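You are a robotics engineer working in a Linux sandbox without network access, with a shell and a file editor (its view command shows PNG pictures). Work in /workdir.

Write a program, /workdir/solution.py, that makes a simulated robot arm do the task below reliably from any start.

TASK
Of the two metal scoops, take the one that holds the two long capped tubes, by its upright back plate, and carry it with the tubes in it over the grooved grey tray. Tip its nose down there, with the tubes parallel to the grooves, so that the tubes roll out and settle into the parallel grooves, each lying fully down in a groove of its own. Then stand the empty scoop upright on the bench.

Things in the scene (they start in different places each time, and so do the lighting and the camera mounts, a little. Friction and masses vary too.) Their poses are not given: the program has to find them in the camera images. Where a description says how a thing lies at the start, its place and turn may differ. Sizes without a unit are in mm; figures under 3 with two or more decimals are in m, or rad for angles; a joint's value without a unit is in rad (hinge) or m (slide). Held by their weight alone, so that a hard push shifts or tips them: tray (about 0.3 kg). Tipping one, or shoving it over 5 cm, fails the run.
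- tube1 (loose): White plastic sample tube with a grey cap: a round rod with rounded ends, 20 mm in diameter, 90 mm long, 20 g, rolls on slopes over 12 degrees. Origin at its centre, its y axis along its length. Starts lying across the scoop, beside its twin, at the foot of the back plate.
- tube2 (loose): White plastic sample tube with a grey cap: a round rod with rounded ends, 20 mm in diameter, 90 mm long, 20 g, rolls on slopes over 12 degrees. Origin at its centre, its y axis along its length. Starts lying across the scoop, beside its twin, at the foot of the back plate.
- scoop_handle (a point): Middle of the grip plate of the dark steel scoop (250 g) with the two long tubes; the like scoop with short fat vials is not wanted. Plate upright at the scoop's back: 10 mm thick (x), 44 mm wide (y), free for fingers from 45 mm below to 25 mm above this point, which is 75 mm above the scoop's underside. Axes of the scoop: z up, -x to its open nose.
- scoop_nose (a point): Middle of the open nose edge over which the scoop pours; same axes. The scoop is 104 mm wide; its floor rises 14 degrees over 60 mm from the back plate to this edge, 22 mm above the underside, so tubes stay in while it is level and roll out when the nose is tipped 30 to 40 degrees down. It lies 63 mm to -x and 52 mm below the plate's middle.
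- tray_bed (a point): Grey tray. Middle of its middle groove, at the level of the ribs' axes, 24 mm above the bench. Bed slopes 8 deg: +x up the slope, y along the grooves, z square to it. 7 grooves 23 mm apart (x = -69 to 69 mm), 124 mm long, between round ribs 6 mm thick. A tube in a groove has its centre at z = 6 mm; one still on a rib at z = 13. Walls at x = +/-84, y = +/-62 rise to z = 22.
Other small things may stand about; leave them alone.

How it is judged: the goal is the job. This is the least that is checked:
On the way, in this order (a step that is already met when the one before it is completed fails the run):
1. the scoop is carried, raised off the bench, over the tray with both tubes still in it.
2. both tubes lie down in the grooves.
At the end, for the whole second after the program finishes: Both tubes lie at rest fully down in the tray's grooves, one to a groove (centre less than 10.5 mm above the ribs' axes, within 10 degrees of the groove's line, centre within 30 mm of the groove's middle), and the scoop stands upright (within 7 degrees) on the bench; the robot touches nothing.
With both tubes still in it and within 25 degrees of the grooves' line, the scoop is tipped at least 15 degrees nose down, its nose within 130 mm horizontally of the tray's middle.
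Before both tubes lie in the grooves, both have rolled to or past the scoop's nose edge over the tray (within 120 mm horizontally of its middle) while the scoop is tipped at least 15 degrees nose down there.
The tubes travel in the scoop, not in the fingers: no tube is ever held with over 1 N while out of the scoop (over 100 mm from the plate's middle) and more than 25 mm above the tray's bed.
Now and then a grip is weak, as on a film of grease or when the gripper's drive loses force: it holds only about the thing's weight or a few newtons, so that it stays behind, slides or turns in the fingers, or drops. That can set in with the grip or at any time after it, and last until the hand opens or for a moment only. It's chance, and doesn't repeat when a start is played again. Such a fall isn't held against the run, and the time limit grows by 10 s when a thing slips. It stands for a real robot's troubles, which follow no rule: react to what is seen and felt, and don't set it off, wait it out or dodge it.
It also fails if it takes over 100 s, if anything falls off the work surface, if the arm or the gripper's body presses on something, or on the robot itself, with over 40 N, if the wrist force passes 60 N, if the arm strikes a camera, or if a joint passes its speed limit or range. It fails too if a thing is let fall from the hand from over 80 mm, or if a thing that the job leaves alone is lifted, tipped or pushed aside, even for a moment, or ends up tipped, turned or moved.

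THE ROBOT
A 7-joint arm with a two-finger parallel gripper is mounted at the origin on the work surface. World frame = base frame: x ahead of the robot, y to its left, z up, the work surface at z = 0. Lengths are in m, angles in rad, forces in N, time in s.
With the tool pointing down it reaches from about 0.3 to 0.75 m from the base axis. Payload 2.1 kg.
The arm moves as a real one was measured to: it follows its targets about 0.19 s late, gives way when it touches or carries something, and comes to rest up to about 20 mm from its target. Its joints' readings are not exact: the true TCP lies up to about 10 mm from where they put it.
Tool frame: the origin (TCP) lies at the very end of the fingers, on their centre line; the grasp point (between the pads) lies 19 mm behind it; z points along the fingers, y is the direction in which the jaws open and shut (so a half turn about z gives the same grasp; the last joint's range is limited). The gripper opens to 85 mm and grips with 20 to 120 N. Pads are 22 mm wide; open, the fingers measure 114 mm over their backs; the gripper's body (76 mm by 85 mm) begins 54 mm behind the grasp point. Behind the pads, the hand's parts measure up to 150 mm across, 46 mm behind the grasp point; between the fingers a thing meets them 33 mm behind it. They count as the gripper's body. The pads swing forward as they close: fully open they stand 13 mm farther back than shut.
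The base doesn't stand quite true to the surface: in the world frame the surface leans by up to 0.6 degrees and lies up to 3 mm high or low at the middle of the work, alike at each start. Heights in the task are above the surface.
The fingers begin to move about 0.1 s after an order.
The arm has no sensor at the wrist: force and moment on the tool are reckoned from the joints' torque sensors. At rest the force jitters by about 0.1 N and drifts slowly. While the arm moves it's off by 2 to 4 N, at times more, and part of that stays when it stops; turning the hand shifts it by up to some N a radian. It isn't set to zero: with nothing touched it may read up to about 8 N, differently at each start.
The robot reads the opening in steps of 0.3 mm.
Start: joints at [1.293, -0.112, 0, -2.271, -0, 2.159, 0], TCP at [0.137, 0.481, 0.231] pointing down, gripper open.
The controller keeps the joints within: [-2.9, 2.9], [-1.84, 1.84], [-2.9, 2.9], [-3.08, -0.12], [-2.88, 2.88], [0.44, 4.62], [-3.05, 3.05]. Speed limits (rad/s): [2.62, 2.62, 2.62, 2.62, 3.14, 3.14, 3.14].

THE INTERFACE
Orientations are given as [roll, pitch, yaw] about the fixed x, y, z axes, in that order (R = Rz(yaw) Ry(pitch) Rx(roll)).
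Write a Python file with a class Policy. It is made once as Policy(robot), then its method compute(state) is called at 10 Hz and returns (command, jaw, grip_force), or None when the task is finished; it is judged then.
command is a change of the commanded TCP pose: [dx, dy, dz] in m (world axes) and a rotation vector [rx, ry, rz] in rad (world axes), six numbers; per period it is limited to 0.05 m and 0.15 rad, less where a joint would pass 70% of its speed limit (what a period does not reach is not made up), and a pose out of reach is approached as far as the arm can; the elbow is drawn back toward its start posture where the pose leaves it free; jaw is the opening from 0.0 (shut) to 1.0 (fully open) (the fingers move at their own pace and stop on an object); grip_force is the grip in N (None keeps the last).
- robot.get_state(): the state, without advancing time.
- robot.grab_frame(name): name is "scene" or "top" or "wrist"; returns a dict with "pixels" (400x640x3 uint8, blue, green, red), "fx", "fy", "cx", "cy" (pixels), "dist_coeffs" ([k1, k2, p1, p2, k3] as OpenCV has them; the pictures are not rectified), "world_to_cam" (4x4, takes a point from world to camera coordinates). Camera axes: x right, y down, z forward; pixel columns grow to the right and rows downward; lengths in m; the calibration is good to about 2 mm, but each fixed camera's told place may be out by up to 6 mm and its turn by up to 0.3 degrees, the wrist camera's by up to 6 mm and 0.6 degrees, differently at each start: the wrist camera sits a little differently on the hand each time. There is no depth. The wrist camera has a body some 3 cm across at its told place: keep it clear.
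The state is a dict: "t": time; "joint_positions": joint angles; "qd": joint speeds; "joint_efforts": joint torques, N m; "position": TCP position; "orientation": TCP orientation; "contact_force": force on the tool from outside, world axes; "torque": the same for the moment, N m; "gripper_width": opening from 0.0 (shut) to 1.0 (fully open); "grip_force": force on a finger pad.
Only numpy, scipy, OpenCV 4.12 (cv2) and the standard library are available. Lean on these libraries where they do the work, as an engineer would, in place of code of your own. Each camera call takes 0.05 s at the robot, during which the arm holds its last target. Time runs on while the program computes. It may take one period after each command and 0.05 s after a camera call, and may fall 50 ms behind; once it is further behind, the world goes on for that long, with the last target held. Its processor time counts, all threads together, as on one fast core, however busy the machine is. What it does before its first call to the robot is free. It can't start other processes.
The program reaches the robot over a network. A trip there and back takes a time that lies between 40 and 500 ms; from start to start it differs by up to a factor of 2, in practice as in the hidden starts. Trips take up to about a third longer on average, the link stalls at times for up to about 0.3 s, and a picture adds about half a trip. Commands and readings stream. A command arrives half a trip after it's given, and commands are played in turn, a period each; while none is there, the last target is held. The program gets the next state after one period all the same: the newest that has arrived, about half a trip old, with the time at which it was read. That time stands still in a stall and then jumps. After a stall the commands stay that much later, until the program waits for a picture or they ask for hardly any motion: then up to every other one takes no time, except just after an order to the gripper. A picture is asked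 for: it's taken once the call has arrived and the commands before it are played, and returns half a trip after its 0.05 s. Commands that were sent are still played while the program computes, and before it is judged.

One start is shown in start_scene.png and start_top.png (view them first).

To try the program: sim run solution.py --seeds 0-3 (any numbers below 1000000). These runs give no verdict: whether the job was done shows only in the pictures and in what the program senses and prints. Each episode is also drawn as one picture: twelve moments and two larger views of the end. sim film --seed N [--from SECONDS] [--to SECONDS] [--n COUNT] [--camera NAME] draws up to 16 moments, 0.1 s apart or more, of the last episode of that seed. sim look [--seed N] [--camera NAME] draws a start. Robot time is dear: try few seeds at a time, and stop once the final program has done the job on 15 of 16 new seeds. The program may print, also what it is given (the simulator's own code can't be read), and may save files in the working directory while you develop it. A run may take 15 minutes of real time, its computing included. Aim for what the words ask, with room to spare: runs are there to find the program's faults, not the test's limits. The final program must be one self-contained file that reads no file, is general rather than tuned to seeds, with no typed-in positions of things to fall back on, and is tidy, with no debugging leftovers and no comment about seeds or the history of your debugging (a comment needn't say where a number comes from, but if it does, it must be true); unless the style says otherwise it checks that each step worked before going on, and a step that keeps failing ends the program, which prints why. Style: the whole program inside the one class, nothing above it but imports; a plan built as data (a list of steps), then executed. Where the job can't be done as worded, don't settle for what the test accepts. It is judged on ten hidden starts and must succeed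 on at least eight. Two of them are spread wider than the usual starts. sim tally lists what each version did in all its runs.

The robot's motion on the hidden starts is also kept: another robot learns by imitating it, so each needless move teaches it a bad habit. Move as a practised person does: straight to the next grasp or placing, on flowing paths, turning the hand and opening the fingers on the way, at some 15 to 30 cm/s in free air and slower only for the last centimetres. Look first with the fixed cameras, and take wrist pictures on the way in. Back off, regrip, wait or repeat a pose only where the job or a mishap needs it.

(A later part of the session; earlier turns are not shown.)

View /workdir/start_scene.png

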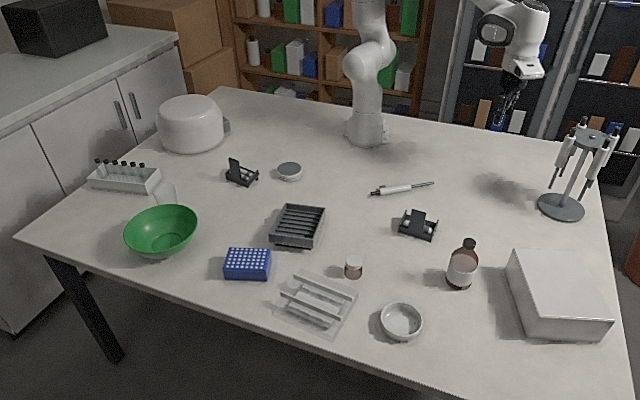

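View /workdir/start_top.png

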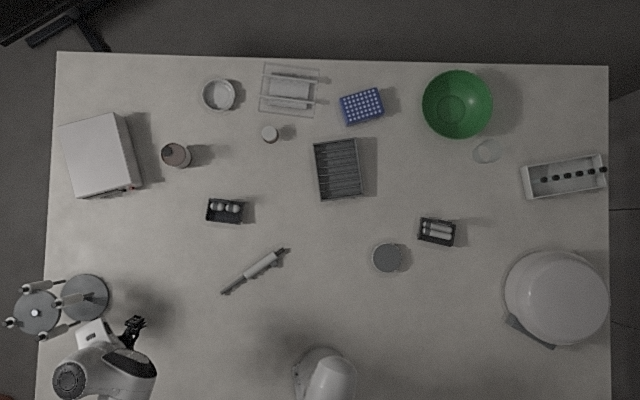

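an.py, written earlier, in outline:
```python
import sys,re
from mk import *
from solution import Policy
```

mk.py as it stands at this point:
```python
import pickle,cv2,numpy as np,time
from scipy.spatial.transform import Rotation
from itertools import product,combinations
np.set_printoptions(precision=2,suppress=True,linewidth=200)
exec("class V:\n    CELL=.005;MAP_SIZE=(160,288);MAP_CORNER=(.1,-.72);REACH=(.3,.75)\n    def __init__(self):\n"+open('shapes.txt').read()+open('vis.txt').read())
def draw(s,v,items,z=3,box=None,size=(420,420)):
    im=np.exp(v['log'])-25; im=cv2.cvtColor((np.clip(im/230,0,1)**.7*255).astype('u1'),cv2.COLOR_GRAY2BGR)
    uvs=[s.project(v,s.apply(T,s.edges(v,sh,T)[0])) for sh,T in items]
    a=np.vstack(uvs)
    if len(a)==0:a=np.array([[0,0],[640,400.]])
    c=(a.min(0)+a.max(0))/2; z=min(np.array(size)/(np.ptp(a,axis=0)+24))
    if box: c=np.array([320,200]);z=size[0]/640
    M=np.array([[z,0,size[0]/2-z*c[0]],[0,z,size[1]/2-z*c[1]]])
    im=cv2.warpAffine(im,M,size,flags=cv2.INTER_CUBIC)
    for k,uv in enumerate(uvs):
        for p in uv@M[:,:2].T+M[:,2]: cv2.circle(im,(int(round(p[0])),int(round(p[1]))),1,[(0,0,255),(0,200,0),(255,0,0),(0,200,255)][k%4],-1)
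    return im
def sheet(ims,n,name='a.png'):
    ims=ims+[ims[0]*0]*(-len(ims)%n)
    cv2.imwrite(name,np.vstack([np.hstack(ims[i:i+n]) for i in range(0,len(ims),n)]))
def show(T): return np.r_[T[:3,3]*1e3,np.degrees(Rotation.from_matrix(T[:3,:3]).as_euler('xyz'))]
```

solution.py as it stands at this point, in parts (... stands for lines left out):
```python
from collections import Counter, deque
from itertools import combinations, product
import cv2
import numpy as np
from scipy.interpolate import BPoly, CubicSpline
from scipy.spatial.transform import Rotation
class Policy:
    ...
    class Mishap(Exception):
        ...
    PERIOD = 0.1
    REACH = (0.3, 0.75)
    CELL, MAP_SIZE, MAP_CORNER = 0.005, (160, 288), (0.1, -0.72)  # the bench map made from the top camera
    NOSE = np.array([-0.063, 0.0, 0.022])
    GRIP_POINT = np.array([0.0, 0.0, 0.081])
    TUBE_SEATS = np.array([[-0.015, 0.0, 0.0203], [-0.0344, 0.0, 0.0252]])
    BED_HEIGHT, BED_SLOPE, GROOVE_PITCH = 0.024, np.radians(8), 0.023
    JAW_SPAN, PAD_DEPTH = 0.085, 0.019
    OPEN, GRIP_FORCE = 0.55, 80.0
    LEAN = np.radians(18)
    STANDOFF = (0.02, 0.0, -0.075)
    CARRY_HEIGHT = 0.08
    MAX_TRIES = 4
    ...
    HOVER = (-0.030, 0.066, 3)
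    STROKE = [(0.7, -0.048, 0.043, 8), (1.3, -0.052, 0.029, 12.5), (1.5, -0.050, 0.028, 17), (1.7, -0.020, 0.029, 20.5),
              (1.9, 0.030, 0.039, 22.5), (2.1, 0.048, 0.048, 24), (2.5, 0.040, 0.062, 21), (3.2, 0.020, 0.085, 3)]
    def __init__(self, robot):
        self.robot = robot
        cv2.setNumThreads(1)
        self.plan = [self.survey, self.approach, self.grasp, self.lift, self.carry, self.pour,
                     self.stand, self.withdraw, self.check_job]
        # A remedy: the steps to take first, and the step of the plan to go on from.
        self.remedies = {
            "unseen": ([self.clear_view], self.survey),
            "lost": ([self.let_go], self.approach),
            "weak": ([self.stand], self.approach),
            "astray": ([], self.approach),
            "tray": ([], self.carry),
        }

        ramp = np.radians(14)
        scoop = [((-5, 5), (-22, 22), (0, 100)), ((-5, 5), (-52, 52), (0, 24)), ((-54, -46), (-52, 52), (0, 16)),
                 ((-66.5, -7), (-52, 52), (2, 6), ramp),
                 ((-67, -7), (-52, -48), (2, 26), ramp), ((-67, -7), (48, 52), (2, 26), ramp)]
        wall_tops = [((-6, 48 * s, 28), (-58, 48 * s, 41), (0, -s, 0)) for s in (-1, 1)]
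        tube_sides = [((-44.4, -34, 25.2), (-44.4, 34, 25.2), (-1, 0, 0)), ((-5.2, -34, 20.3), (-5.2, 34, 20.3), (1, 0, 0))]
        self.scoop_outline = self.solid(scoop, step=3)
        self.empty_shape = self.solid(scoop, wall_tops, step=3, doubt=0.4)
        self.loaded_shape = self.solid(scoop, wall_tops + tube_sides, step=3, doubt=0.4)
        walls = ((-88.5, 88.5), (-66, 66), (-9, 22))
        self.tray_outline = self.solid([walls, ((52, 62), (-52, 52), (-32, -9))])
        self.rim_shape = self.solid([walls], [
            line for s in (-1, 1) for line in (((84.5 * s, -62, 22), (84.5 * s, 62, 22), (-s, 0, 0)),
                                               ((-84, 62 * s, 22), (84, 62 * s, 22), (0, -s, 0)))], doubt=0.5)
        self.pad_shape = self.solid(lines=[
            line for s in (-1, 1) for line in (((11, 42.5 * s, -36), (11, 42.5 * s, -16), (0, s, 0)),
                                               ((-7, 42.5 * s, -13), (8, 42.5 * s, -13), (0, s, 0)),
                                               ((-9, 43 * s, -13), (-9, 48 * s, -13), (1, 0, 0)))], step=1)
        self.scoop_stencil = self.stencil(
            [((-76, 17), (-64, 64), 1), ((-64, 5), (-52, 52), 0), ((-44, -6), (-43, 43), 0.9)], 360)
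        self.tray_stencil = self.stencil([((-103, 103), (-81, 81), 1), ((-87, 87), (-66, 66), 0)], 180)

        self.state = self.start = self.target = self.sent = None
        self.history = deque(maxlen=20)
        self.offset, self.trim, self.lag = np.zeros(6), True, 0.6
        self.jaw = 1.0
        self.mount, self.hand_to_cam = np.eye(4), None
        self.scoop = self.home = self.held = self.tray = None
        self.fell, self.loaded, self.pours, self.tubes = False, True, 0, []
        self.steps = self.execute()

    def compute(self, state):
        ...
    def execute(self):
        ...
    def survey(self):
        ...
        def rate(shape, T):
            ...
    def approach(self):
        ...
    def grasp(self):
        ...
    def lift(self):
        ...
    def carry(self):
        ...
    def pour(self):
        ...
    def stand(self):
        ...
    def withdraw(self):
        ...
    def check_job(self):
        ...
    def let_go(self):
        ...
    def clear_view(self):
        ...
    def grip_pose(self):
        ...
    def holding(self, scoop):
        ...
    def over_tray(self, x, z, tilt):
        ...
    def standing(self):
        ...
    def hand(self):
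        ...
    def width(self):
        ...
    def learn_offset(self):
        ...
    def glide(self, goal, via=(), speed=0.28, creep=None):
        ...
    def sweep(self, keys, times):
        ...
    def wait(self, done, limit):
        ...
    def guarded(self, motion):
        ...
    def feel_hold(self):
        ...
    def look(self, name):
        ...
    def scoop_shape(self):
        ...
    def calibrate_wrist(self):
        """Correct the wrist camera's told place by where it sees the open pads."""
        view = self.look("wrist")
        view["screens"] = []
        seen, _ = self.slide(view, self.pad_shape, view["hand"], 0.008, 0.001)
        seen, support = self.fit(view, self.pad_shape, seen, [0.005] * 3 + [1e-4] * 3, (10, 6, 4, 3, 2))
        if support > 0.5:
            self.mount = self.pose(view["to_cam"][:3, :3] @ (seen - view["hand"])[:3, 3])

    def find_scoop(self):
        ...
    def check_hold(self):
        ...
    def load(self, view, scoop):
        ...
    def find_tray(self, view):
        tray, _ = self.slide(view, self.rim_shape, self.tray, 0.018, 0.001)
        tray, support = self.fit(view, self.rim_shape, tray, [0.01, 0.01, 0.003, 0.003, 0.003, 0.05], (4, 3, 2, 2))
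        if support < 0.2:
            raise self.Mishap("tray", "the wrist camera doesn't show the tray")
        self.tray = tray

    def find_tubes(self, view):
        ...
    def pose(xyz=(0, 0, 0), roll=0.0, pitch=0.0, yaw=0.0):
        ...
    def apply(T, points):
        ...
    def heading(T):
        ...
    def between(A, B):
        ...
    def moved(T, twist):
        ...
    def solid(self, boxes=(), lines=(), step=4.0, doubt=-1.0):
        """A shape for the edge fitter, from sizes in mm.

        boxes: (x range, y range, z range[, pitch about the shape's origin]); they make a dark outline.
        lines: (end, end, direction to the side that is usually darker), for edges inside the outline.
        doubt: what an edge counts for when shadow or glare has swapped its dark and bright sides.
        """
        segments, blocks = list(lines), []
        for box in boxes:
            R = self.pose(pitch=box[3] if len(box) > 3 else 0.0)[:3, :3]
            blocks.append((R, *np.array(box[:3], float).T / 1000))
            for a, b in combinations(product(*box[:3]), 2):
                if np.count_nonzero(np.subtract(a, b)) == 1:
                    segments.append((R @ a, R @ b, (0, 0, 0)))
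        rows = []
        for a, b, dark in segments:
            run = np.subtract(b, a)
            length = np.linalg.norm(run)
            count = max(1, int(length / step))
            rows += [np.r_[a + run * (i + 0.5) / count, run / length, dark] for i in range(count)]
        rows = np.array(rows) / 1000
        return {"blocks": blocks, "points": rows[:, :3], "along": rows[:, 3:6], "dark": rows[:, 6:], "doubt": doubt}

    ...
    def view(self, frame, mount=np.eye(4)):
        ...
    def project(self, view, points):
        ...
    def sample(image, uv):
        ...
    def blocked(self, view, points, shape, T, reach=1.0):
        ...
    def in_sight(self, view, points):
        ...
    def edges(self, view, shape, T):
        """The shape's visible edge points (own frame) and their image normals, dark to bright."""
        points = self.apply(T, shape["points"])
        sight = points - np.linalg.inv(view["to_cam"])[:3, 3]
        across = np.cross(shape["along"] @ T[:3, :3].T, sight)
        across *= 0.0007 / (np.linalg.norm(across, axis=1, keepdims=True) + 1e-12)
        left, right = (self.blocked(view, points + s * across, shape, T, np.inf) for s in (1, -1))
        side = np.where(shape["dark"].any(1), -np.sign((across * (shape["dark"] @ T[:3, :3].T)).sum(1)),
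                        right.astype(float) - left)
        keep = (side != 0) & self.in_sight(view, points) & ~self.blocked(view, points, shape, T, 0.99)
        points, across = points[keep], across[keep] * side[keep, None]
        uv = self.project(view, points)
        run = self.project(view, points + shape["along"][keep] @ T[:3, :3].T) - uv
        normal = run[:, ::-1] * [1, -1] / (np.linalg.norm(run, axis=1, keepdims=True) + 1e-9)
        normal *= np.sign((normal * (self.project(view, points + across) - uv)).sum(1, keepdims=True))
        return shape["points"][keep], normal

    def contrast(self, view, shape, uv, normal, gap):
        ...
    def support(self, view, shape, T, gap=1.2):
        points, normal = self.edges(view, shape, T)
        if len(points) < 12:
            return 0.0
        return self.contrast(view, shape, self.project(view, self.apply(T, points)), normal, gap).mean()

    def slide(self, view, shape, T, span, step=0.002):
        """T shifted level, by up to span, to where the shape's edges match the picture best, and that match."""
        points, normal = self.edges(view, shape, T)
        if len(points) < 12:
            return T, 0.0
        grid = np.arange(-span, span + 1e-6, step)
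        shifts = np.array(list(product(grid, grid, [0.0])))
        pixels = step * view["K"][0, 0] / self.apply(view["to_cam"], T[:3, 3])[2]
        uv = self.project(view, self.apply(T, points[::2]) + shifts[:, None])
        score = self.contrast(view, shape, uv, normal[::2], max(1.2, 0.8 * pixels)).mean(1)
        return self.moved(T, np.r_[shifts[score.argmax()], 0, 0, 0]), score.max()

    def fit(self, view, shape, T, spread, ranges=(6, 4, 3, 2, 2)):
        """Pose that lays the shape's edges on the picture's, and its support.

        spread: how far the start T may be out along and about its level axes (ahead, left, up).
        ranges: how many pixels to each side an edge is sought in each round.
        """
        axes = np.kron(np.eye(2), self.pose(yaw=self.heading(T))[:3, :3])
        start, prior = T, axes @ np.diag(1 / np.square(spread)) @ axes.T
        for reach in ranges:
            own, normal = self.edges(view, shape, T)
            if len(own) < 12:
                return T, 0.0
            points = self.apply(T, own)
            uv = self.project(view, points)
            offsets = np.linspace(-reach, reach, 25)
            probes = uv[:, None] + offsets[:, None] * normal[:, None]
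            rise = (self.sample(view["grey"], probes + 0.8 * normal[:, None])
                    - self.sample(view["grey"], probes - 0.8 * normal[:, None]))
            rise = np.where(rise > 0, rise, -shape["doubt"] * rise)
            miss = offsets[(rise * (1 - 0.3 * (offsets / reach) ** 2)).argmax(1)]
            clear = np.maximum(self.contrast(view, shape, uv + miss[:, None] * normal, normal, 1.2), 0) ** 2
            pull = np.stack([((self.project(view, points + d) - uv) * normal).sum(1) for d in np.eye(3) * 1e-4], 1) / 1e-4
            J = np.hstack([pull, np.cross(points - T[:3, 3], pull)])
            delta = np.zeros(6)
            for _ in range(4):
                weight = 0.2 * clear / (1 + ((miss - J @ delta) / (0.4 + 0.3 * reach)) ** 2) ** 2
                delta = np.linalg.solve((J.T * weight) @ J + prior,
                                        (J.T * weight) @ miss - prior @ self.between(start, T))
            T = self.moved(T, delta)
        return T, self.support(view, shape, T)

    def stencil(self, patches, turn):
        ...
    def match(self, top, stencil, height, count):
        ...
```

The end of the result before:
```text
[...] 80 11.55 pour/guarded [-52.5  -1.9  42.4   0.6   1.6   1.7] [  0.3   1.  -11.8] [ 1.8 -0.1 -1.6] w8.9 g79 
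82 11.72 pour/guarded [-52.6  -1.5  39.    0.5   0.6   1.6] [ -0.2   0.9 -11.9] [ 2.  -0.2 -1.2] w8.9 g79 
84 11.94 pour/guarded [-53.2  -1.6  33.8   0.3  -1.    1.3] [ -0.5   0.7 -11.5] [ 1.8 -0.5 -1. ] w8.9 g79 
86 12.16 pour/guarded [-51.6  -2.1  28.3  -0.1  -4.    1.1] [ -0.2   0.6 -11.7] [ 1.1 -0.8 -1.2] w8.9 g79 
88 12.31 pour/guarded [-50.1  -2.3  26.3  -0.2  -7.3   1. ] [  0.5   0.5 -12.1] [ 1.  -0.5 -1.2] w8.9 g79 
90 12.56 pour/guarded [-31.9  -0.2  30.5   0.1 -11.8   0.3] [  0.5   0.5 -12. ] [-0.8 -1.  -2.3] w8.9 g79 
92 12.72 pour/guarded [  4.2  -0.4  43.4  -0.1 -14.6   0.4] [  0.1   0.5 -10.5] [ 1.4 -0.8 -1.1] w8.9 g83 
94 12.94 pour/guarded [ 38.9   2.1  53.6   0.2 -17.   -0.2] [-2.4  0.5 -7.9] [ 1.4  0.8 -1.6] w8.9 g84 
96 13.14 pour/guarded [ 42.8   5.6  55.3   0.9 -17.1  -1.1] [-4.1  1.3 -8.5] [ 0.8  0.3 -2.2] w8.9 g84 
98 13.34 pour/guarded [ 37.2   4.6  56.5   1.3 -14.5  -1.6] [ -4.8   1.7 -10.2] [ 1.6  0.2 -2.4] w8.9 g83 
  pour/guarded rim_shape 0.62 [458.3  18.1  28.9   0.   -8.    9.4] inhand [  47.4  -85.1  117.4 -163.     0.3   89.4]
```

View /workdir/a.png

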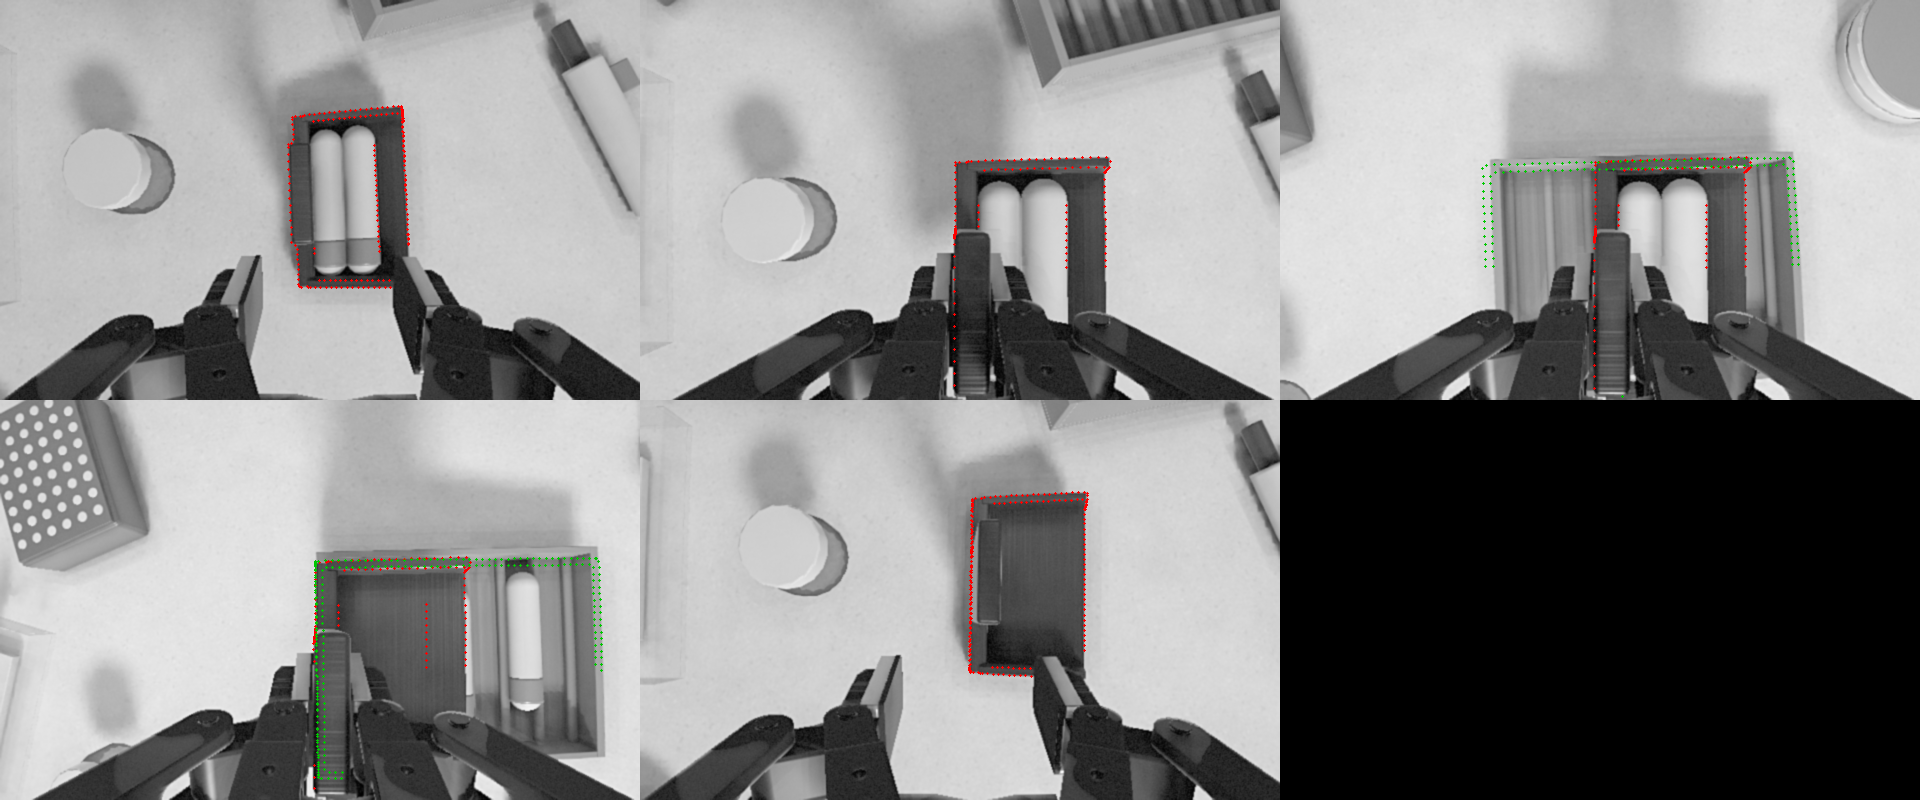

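```bash
cd /workdir; cat > t4.py <<'E'
from an import *
ims=[]
for seed in (5,6,7,8):
  L,F,fits=load(seed)
  for x in fits:
    if x[1]=='rim_shape':
      f=F[x[0]][2];v=s.view(f);v.update(f['view'])
      ims.append(draw(s,v,[(s.rim_shape,x[3])],size=(900,520)))
sheet(ims,2)
E
python3 t4.py
```

View /workdir/a.png

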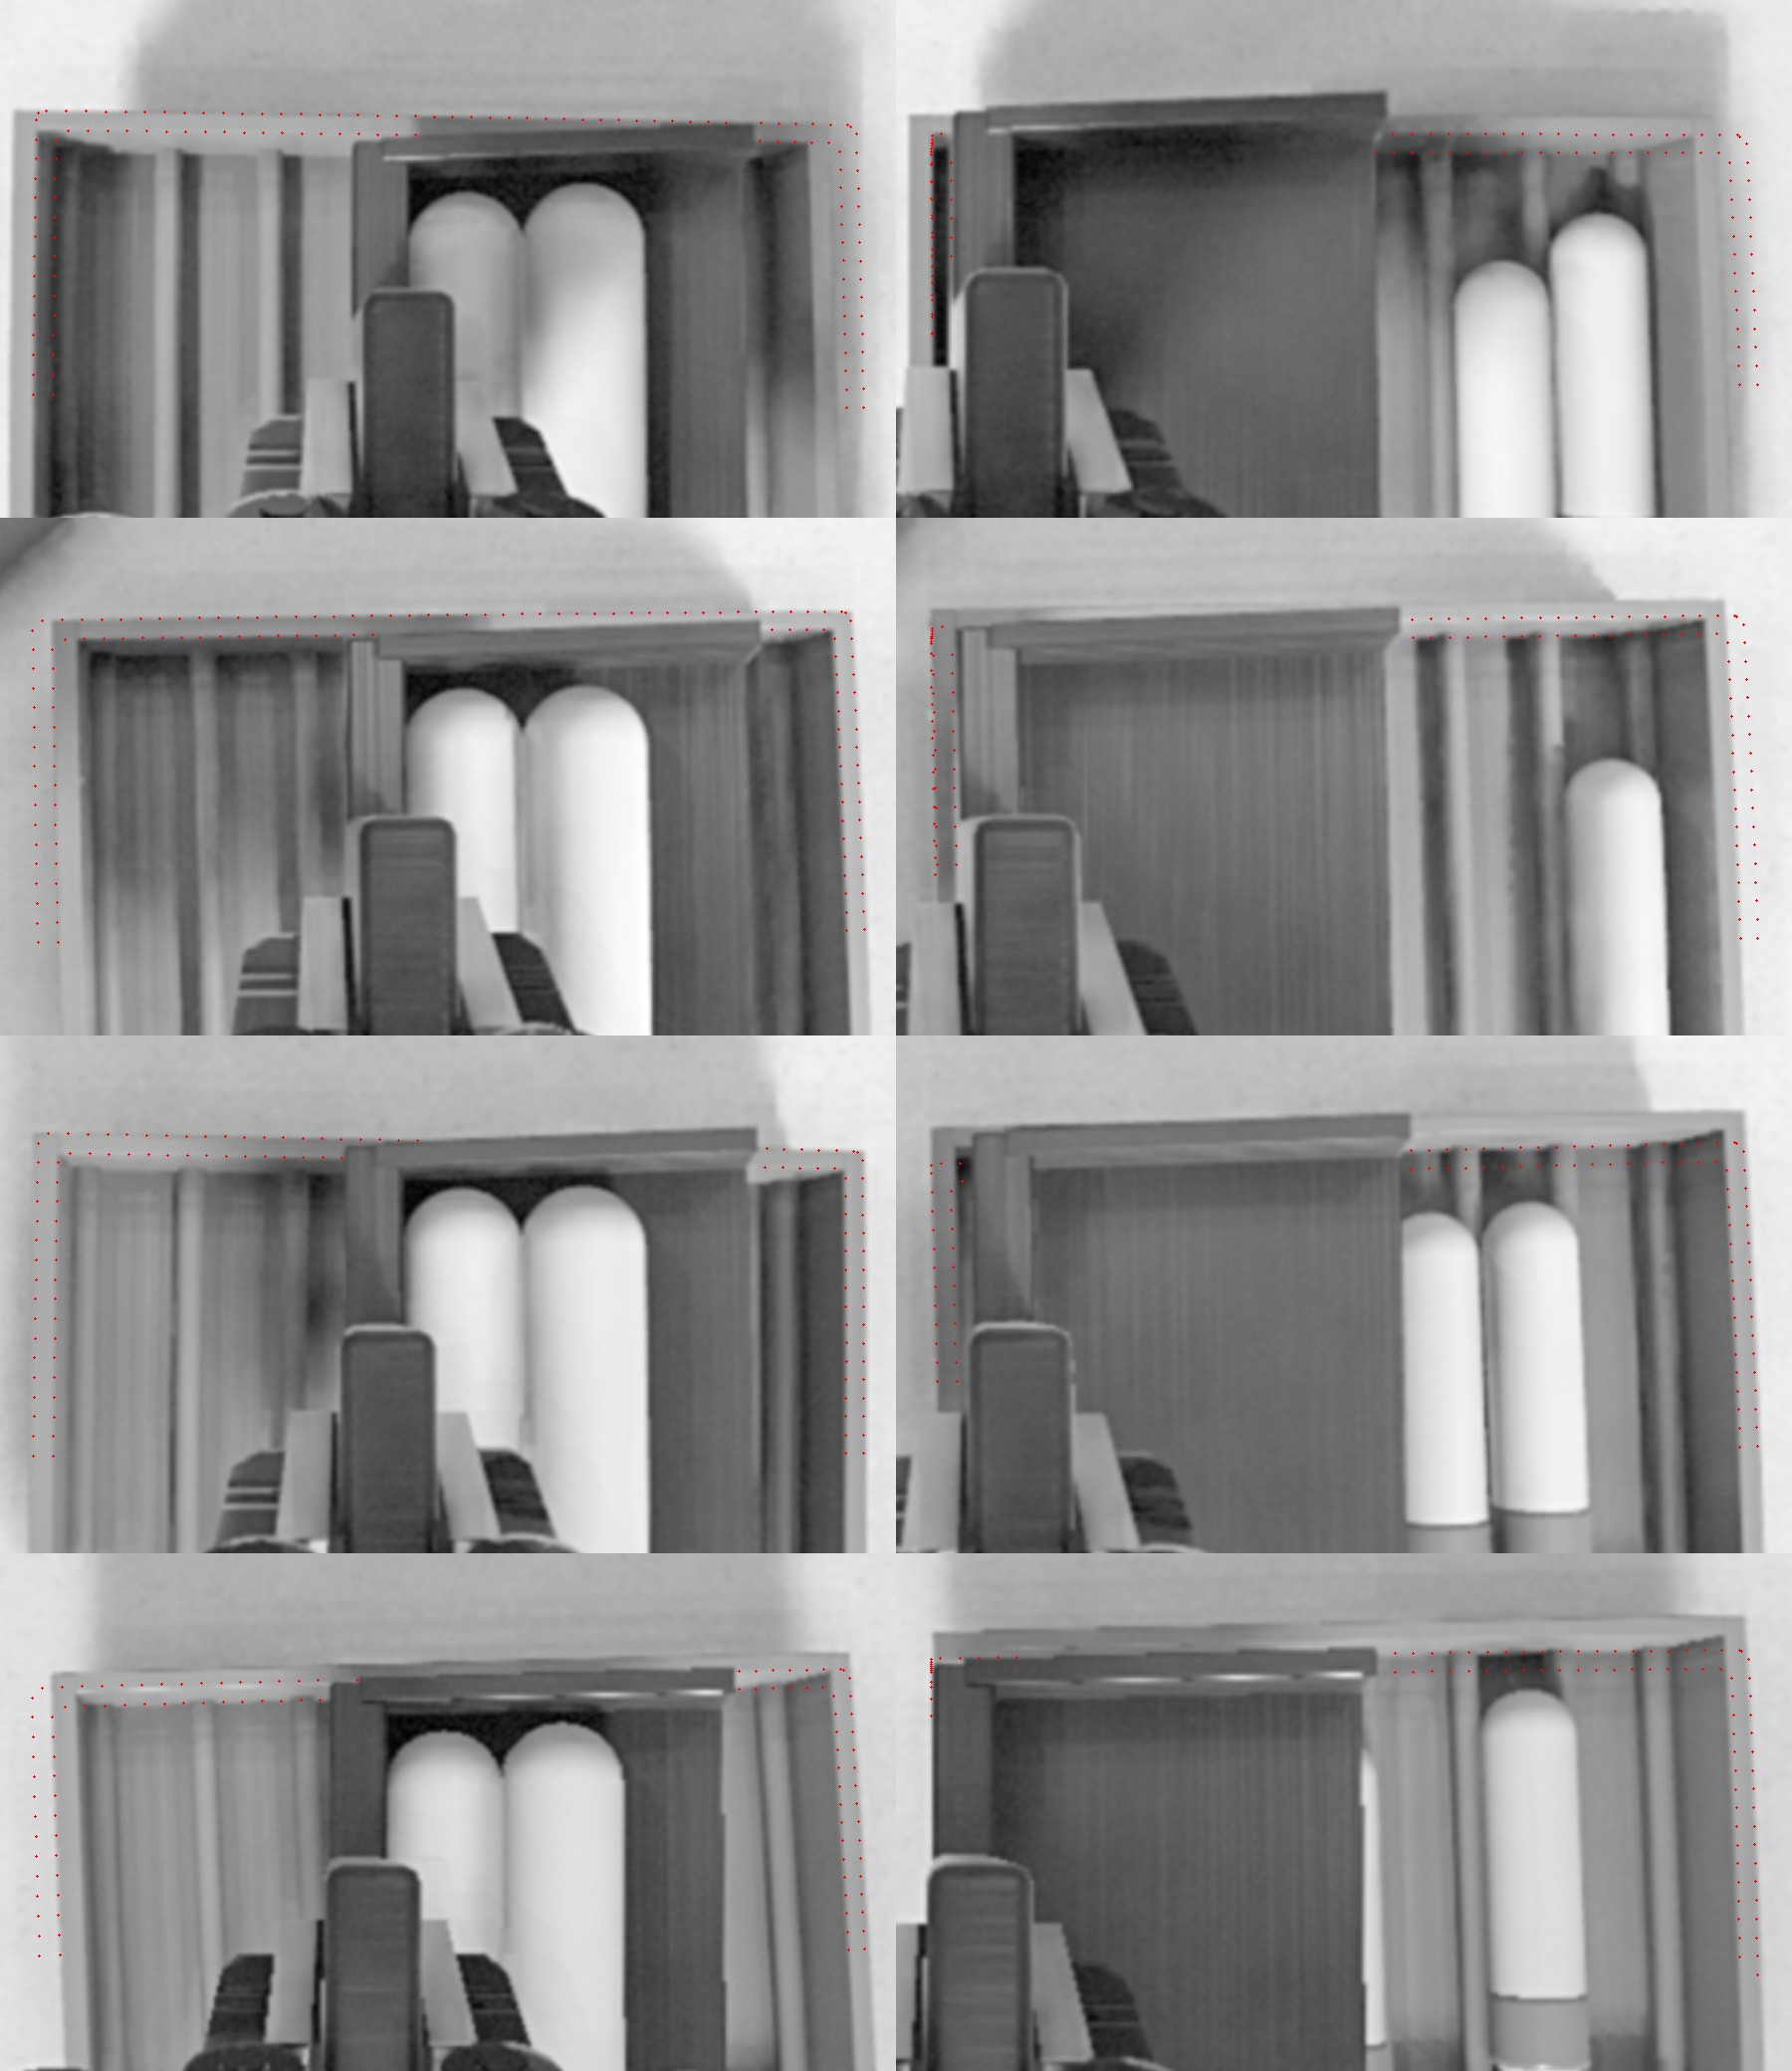

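```bash
cd /workdir; python3 - <<'E'
s=open('vis.txt').read()
s=s.replace('''        for a, b, dark in segments:
            run''','''        for index, (a, b, dark) in enumerate(segments):
            run''').replace("run / length, dark] for i in range(count)]","run / length, dark, index * 100 + i // 6] for i in range(count)]")
s=s.replace('''        rows = np.array(rows) / 1000
        return {"blocks": blocks, "points": rows[:, :3], "along": rows[:, 3:6], "dark": rows[:, 6:], "doubt": doubt}''','''        rows = np.array(rows)
        return {"blocks": blocks, "points": rows[:, :3] / 1000, "along": rows[:, 3:6] / 1000, "dark": rows[:, 6:9],
                "piece": rows[:, 9], "doubt": doubt}''')
s=s.replace('''"""The shape's visible edge points (own frame) and their image normals, dark to bright."""''','''"""The shape's visible edge points in the world, their image normals (dark to bright) and their pieces."""''')
s=s.replace('return shape["points"][keep], normal','return points, normal, shape["piece"][keep]')
s=s.replace("points, normal = self.edges","points, normal, _ = self.edges").replace("self.project(view, self.apply(T, points)), normal, gap","self.project(view, points), normal, gap").replace("self.apply(T, points[::2])","points[::2]")
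s=s.replace('''            own, normal = self.edges(view, shape, T)
            if len(own) < 12:
                return T, 0.0
            points = self.apply(T, own)
''','''            points, normal, _ = self.edges(view, shape, T)
            if len(points) < 12:
                return T, 0.0
''')
s=s.replace('''            pull = np.stack([((self.project(view, points + d) - uv) * normal).sum(1) for d in np.eye(3) * 1e-4], 1) / 1e-4
            J = np.hstack([pull, np.cross(points - T[:3, 3], pull)])
''','''            J = self.jacobian(view, points, normal, T)
''')
s=s.replace('''    def fit(self''','''    def jacobian(self, view, points, normal, T):
        """Pixels that each edge point moves along its normal per shift and turn of the pose T."""
        uv = self.project(view, points)
        pull = np.stack([((self.project(view, points + d) - uv) * normal).sum(1) for d in np.eye(3) * 1e-4], 1) / 1e-4
        return np.hstack([pull, np.cross(points - T[:3, 3], pull)])

    def search(self, view, shape, T, spans, counts):
        """The best pose on a grid of shifts and turns of T in its own axes, and its score.

        Contrast is averaged along each piece of an edge first, so that faint edges count like strong ones.
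        """
        points, normal, piece = self.edges(view, shape, T)
        if len(points) < 12:
            return T, 0.0
        members = (np.unique(piece)[:, None] == piece).astype(np.float32)
        size = members.sum(1)
        probes = self.project(view, points)[:, None] + np.linspace(-64, 64, 257)[:, None] * normal[:, None]
        profile = members @ self.sample(view["log"], probes) / size[:, None]
        rise = np.tanh((profile[:, 4:] - profile[:, :-4]) / 0.08)
        rise = cv2.GaussianBlur(np.where(rise > 0, rise, -shape["doubt"] * rise), (5, 1), 1.0)
        grid = np.stack(np.meshgrid(*(np.linspace(-1, 1, n) * (n > 1) for n in counts)), -1).reshape(-1, 6)
        twists = grid * spans @ np.kron(np.eye(2), T[:3, :3].T)
        score = -0.04 * (grid ** 2).sum(1)
        for J, row, share in zip(members @ self.jacobian(view, points, normal, T) / size[:, None], rise, size / size.sum()):
            score += share * row.take((twists @ (2 * J) + 126.5).astype(int), mode="clip")
        return self.moved(T, twists[score.argmax()]), score.max()

    def fit(self''')
open('vis.txt','w').write(s)
s=open('shapes.txt').read()
a=s.index('        self.rim_shape');b=s.index('        self.pad_shape')
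s=s[:a]+'''        rim = [line for s in (-1, 1) for x, y in ((84, 62), (88, 66)) for line in (
            ((x * s, -y, 22), (x * s, y, 22), (-s, 0, 0)), ((-x, y * s, 22), (x, y * s, 22), (0, -s, 0)))]
        ribs = [((x + 3 * s, -50, 0), (x + 3 * s, 50, 0), (s, 0, 0)) for s in (-1, 1) for x in np.arange(-57.5, 58, 23)]
        self.rim_shape = self.solid(lines=rim + ribs, doubt=0.6)
'''+s[b:]
open('shapes.txt','w').write(s.replace('(-88.5, 88.5)','(-88, 88)'))
s=open('mk.py').read().replace("s.apply(T,s.edges(v,sh,T)[0])","s.edges(v,sh,T)[0]");open('mk.py','w').write(s)
E
cat head.txt shapes.txt body.txt vis.txt > solution.py
cat > t4.py <<'E'
from an import *
ims=[];rng=np.random.default_rng(0)
for seed in (5,6,7,8,0,1,2,3):
  L,F,fits=load(seed);T0=None
  for x in fits:
    if x[1]=='rim_shape':
      f=F[x[0]][2];v=s.view(f)
      if 'view' not in f: continue
      v.update(f['view']);T0=L[F[x[0]][1]-1]['tray'] if T0 is None else T
      R=[]
      for k in range(6):
        t=time.time();T,q=s.search(v,s.rim_shape,s.moved(T0,np.r_[rng.uniform(-1,1,3)*[.006,.006,.003],0,0,rng.normal()*.008]*(k>0)),[.016,.016,.009,0,0,.025],[33,25,13,1,1,5]);t=time.time()-t
        T2,q2=s.fit(v,s.rim_shape,T,[.002,.002,.002,.003,.003,.01],(2,2));R.append(show(T2))
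        if k==0:print(seed,'%.2f %.2f %.2fs'%(q,q2,t),show(T0),show(T),show(T2));ims.append(draw(s,v,[(s.rim_shape,T2)],size=(900,420)))
      print('    ptp',np.ptp(R,axis=0));T=T2
sheet(ims,2)
E
python3 t4.py
```

View /workdir/a.png

```text
5 0.75 0.68 0.05s [588.52  65.68  30.71   0.    -8.    -6.45] [592.51  63.89  29.78   0.1   -8.    -7.18] [593.13  63.94  29.25   0.1   -8.    -7.21]
    ptp [0.57 4.46 0.39 0.1  0.01 0.34]
5 0.70 0.59 0.03s [593.6   68.34  29.42   0.1   -8.    -7.01] [593.65  66.99  27.93   0.1   -8.    -7.01] [593.43  67.01  28.06   0.1   -8.    -7.12]
    ptp [0.63 0.71 1.34 0.1  0.01 1.04]
6 0.77 0.70 0.04s [620.05  37.52  33.1    0.    -8.    -5.16] [618.38  36.33  29.86  -0.2   -8.    -3.71] [618.12  35.62  28.53  -0.2   -8.    -3.73]
    ptp [0.08 0.11 0.26 0.1  0.01 0.16]
6 0.85 0.71 0.04s [618.12  35.54  28.32  -0.2   -8.    -3.65] [618.12  35.54  28.32  -0.3   -8.    -2.93] [617.97  35.84  28.83  -0.31  -7.99  -2.81]
    ptp [0.74 3.31 1.72 0.21 0.02 0.73]
7 0.72 0.61 0.04s [635.23 -20.3   26.46   0.    -8.    -9.4 ] [638.17 -19.44  28.37  -0.1   -8.    -8.67] [638.03 -19.83  28.    -0.1   -8.    -8.74]
    ptp [0.94 4.13 0.43 0.11 0.01 0.52]
7 0.71 0.61 0.04s [638.82 -15.85  27.88   0.    -8.    -9.05] [639.38 -17.28  29.5    0.    -8.    -9.05] [639.21 -17.81  29.58   0.    -7.99  -9.02]
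    ptp [0.5  0.44 0.64 0.1  0.02 0.84]
8 0.66 0.58 0.03s [456.75   7.56  30.73  -0.    -8.     9.  ] [457.31  14.4   26.41  -0.2   -8.    10.44] [457.29  14.36  25.92  -0.2   -8.    10.35]
    ptp [2.7  3.15 6.61 0.1  0.01 0.37]
8 0.68 0.58 0.05s [458.32  11.78  27.29  -0.1   -8.    10.34] [458.13  17.17  28.91  -0.1   -8.    10.34] [457.97  18.25  28.9   -0.1   -8.    10.26]
    ptp [2.45 6.47 2.53 0.11 0.02 0.79]
0 0.66 0.59 0.06s [455.79  72.11  24.32   0.    -8.   -17.55] [453.3   70.1   22.56  -0.2   -8.   -16.11] [453.3   70.39  21.75  -0.21  -8.01 -16.07]
    ptp [2.38 1.67 5.28 0.01 0.01 0.15]
0 0.79 0.66 0.07s [455.68  68.8   26.48  -0.2   -8.   -16.07] [456.43  68.59  28.1   -0.2   -8.   -16.07] [455.54  68.41  27.87  -0.19  -8.02 -16.09]
    ptp [0.08 0.12 0.28 0.17 0.02 0.1 ]
```

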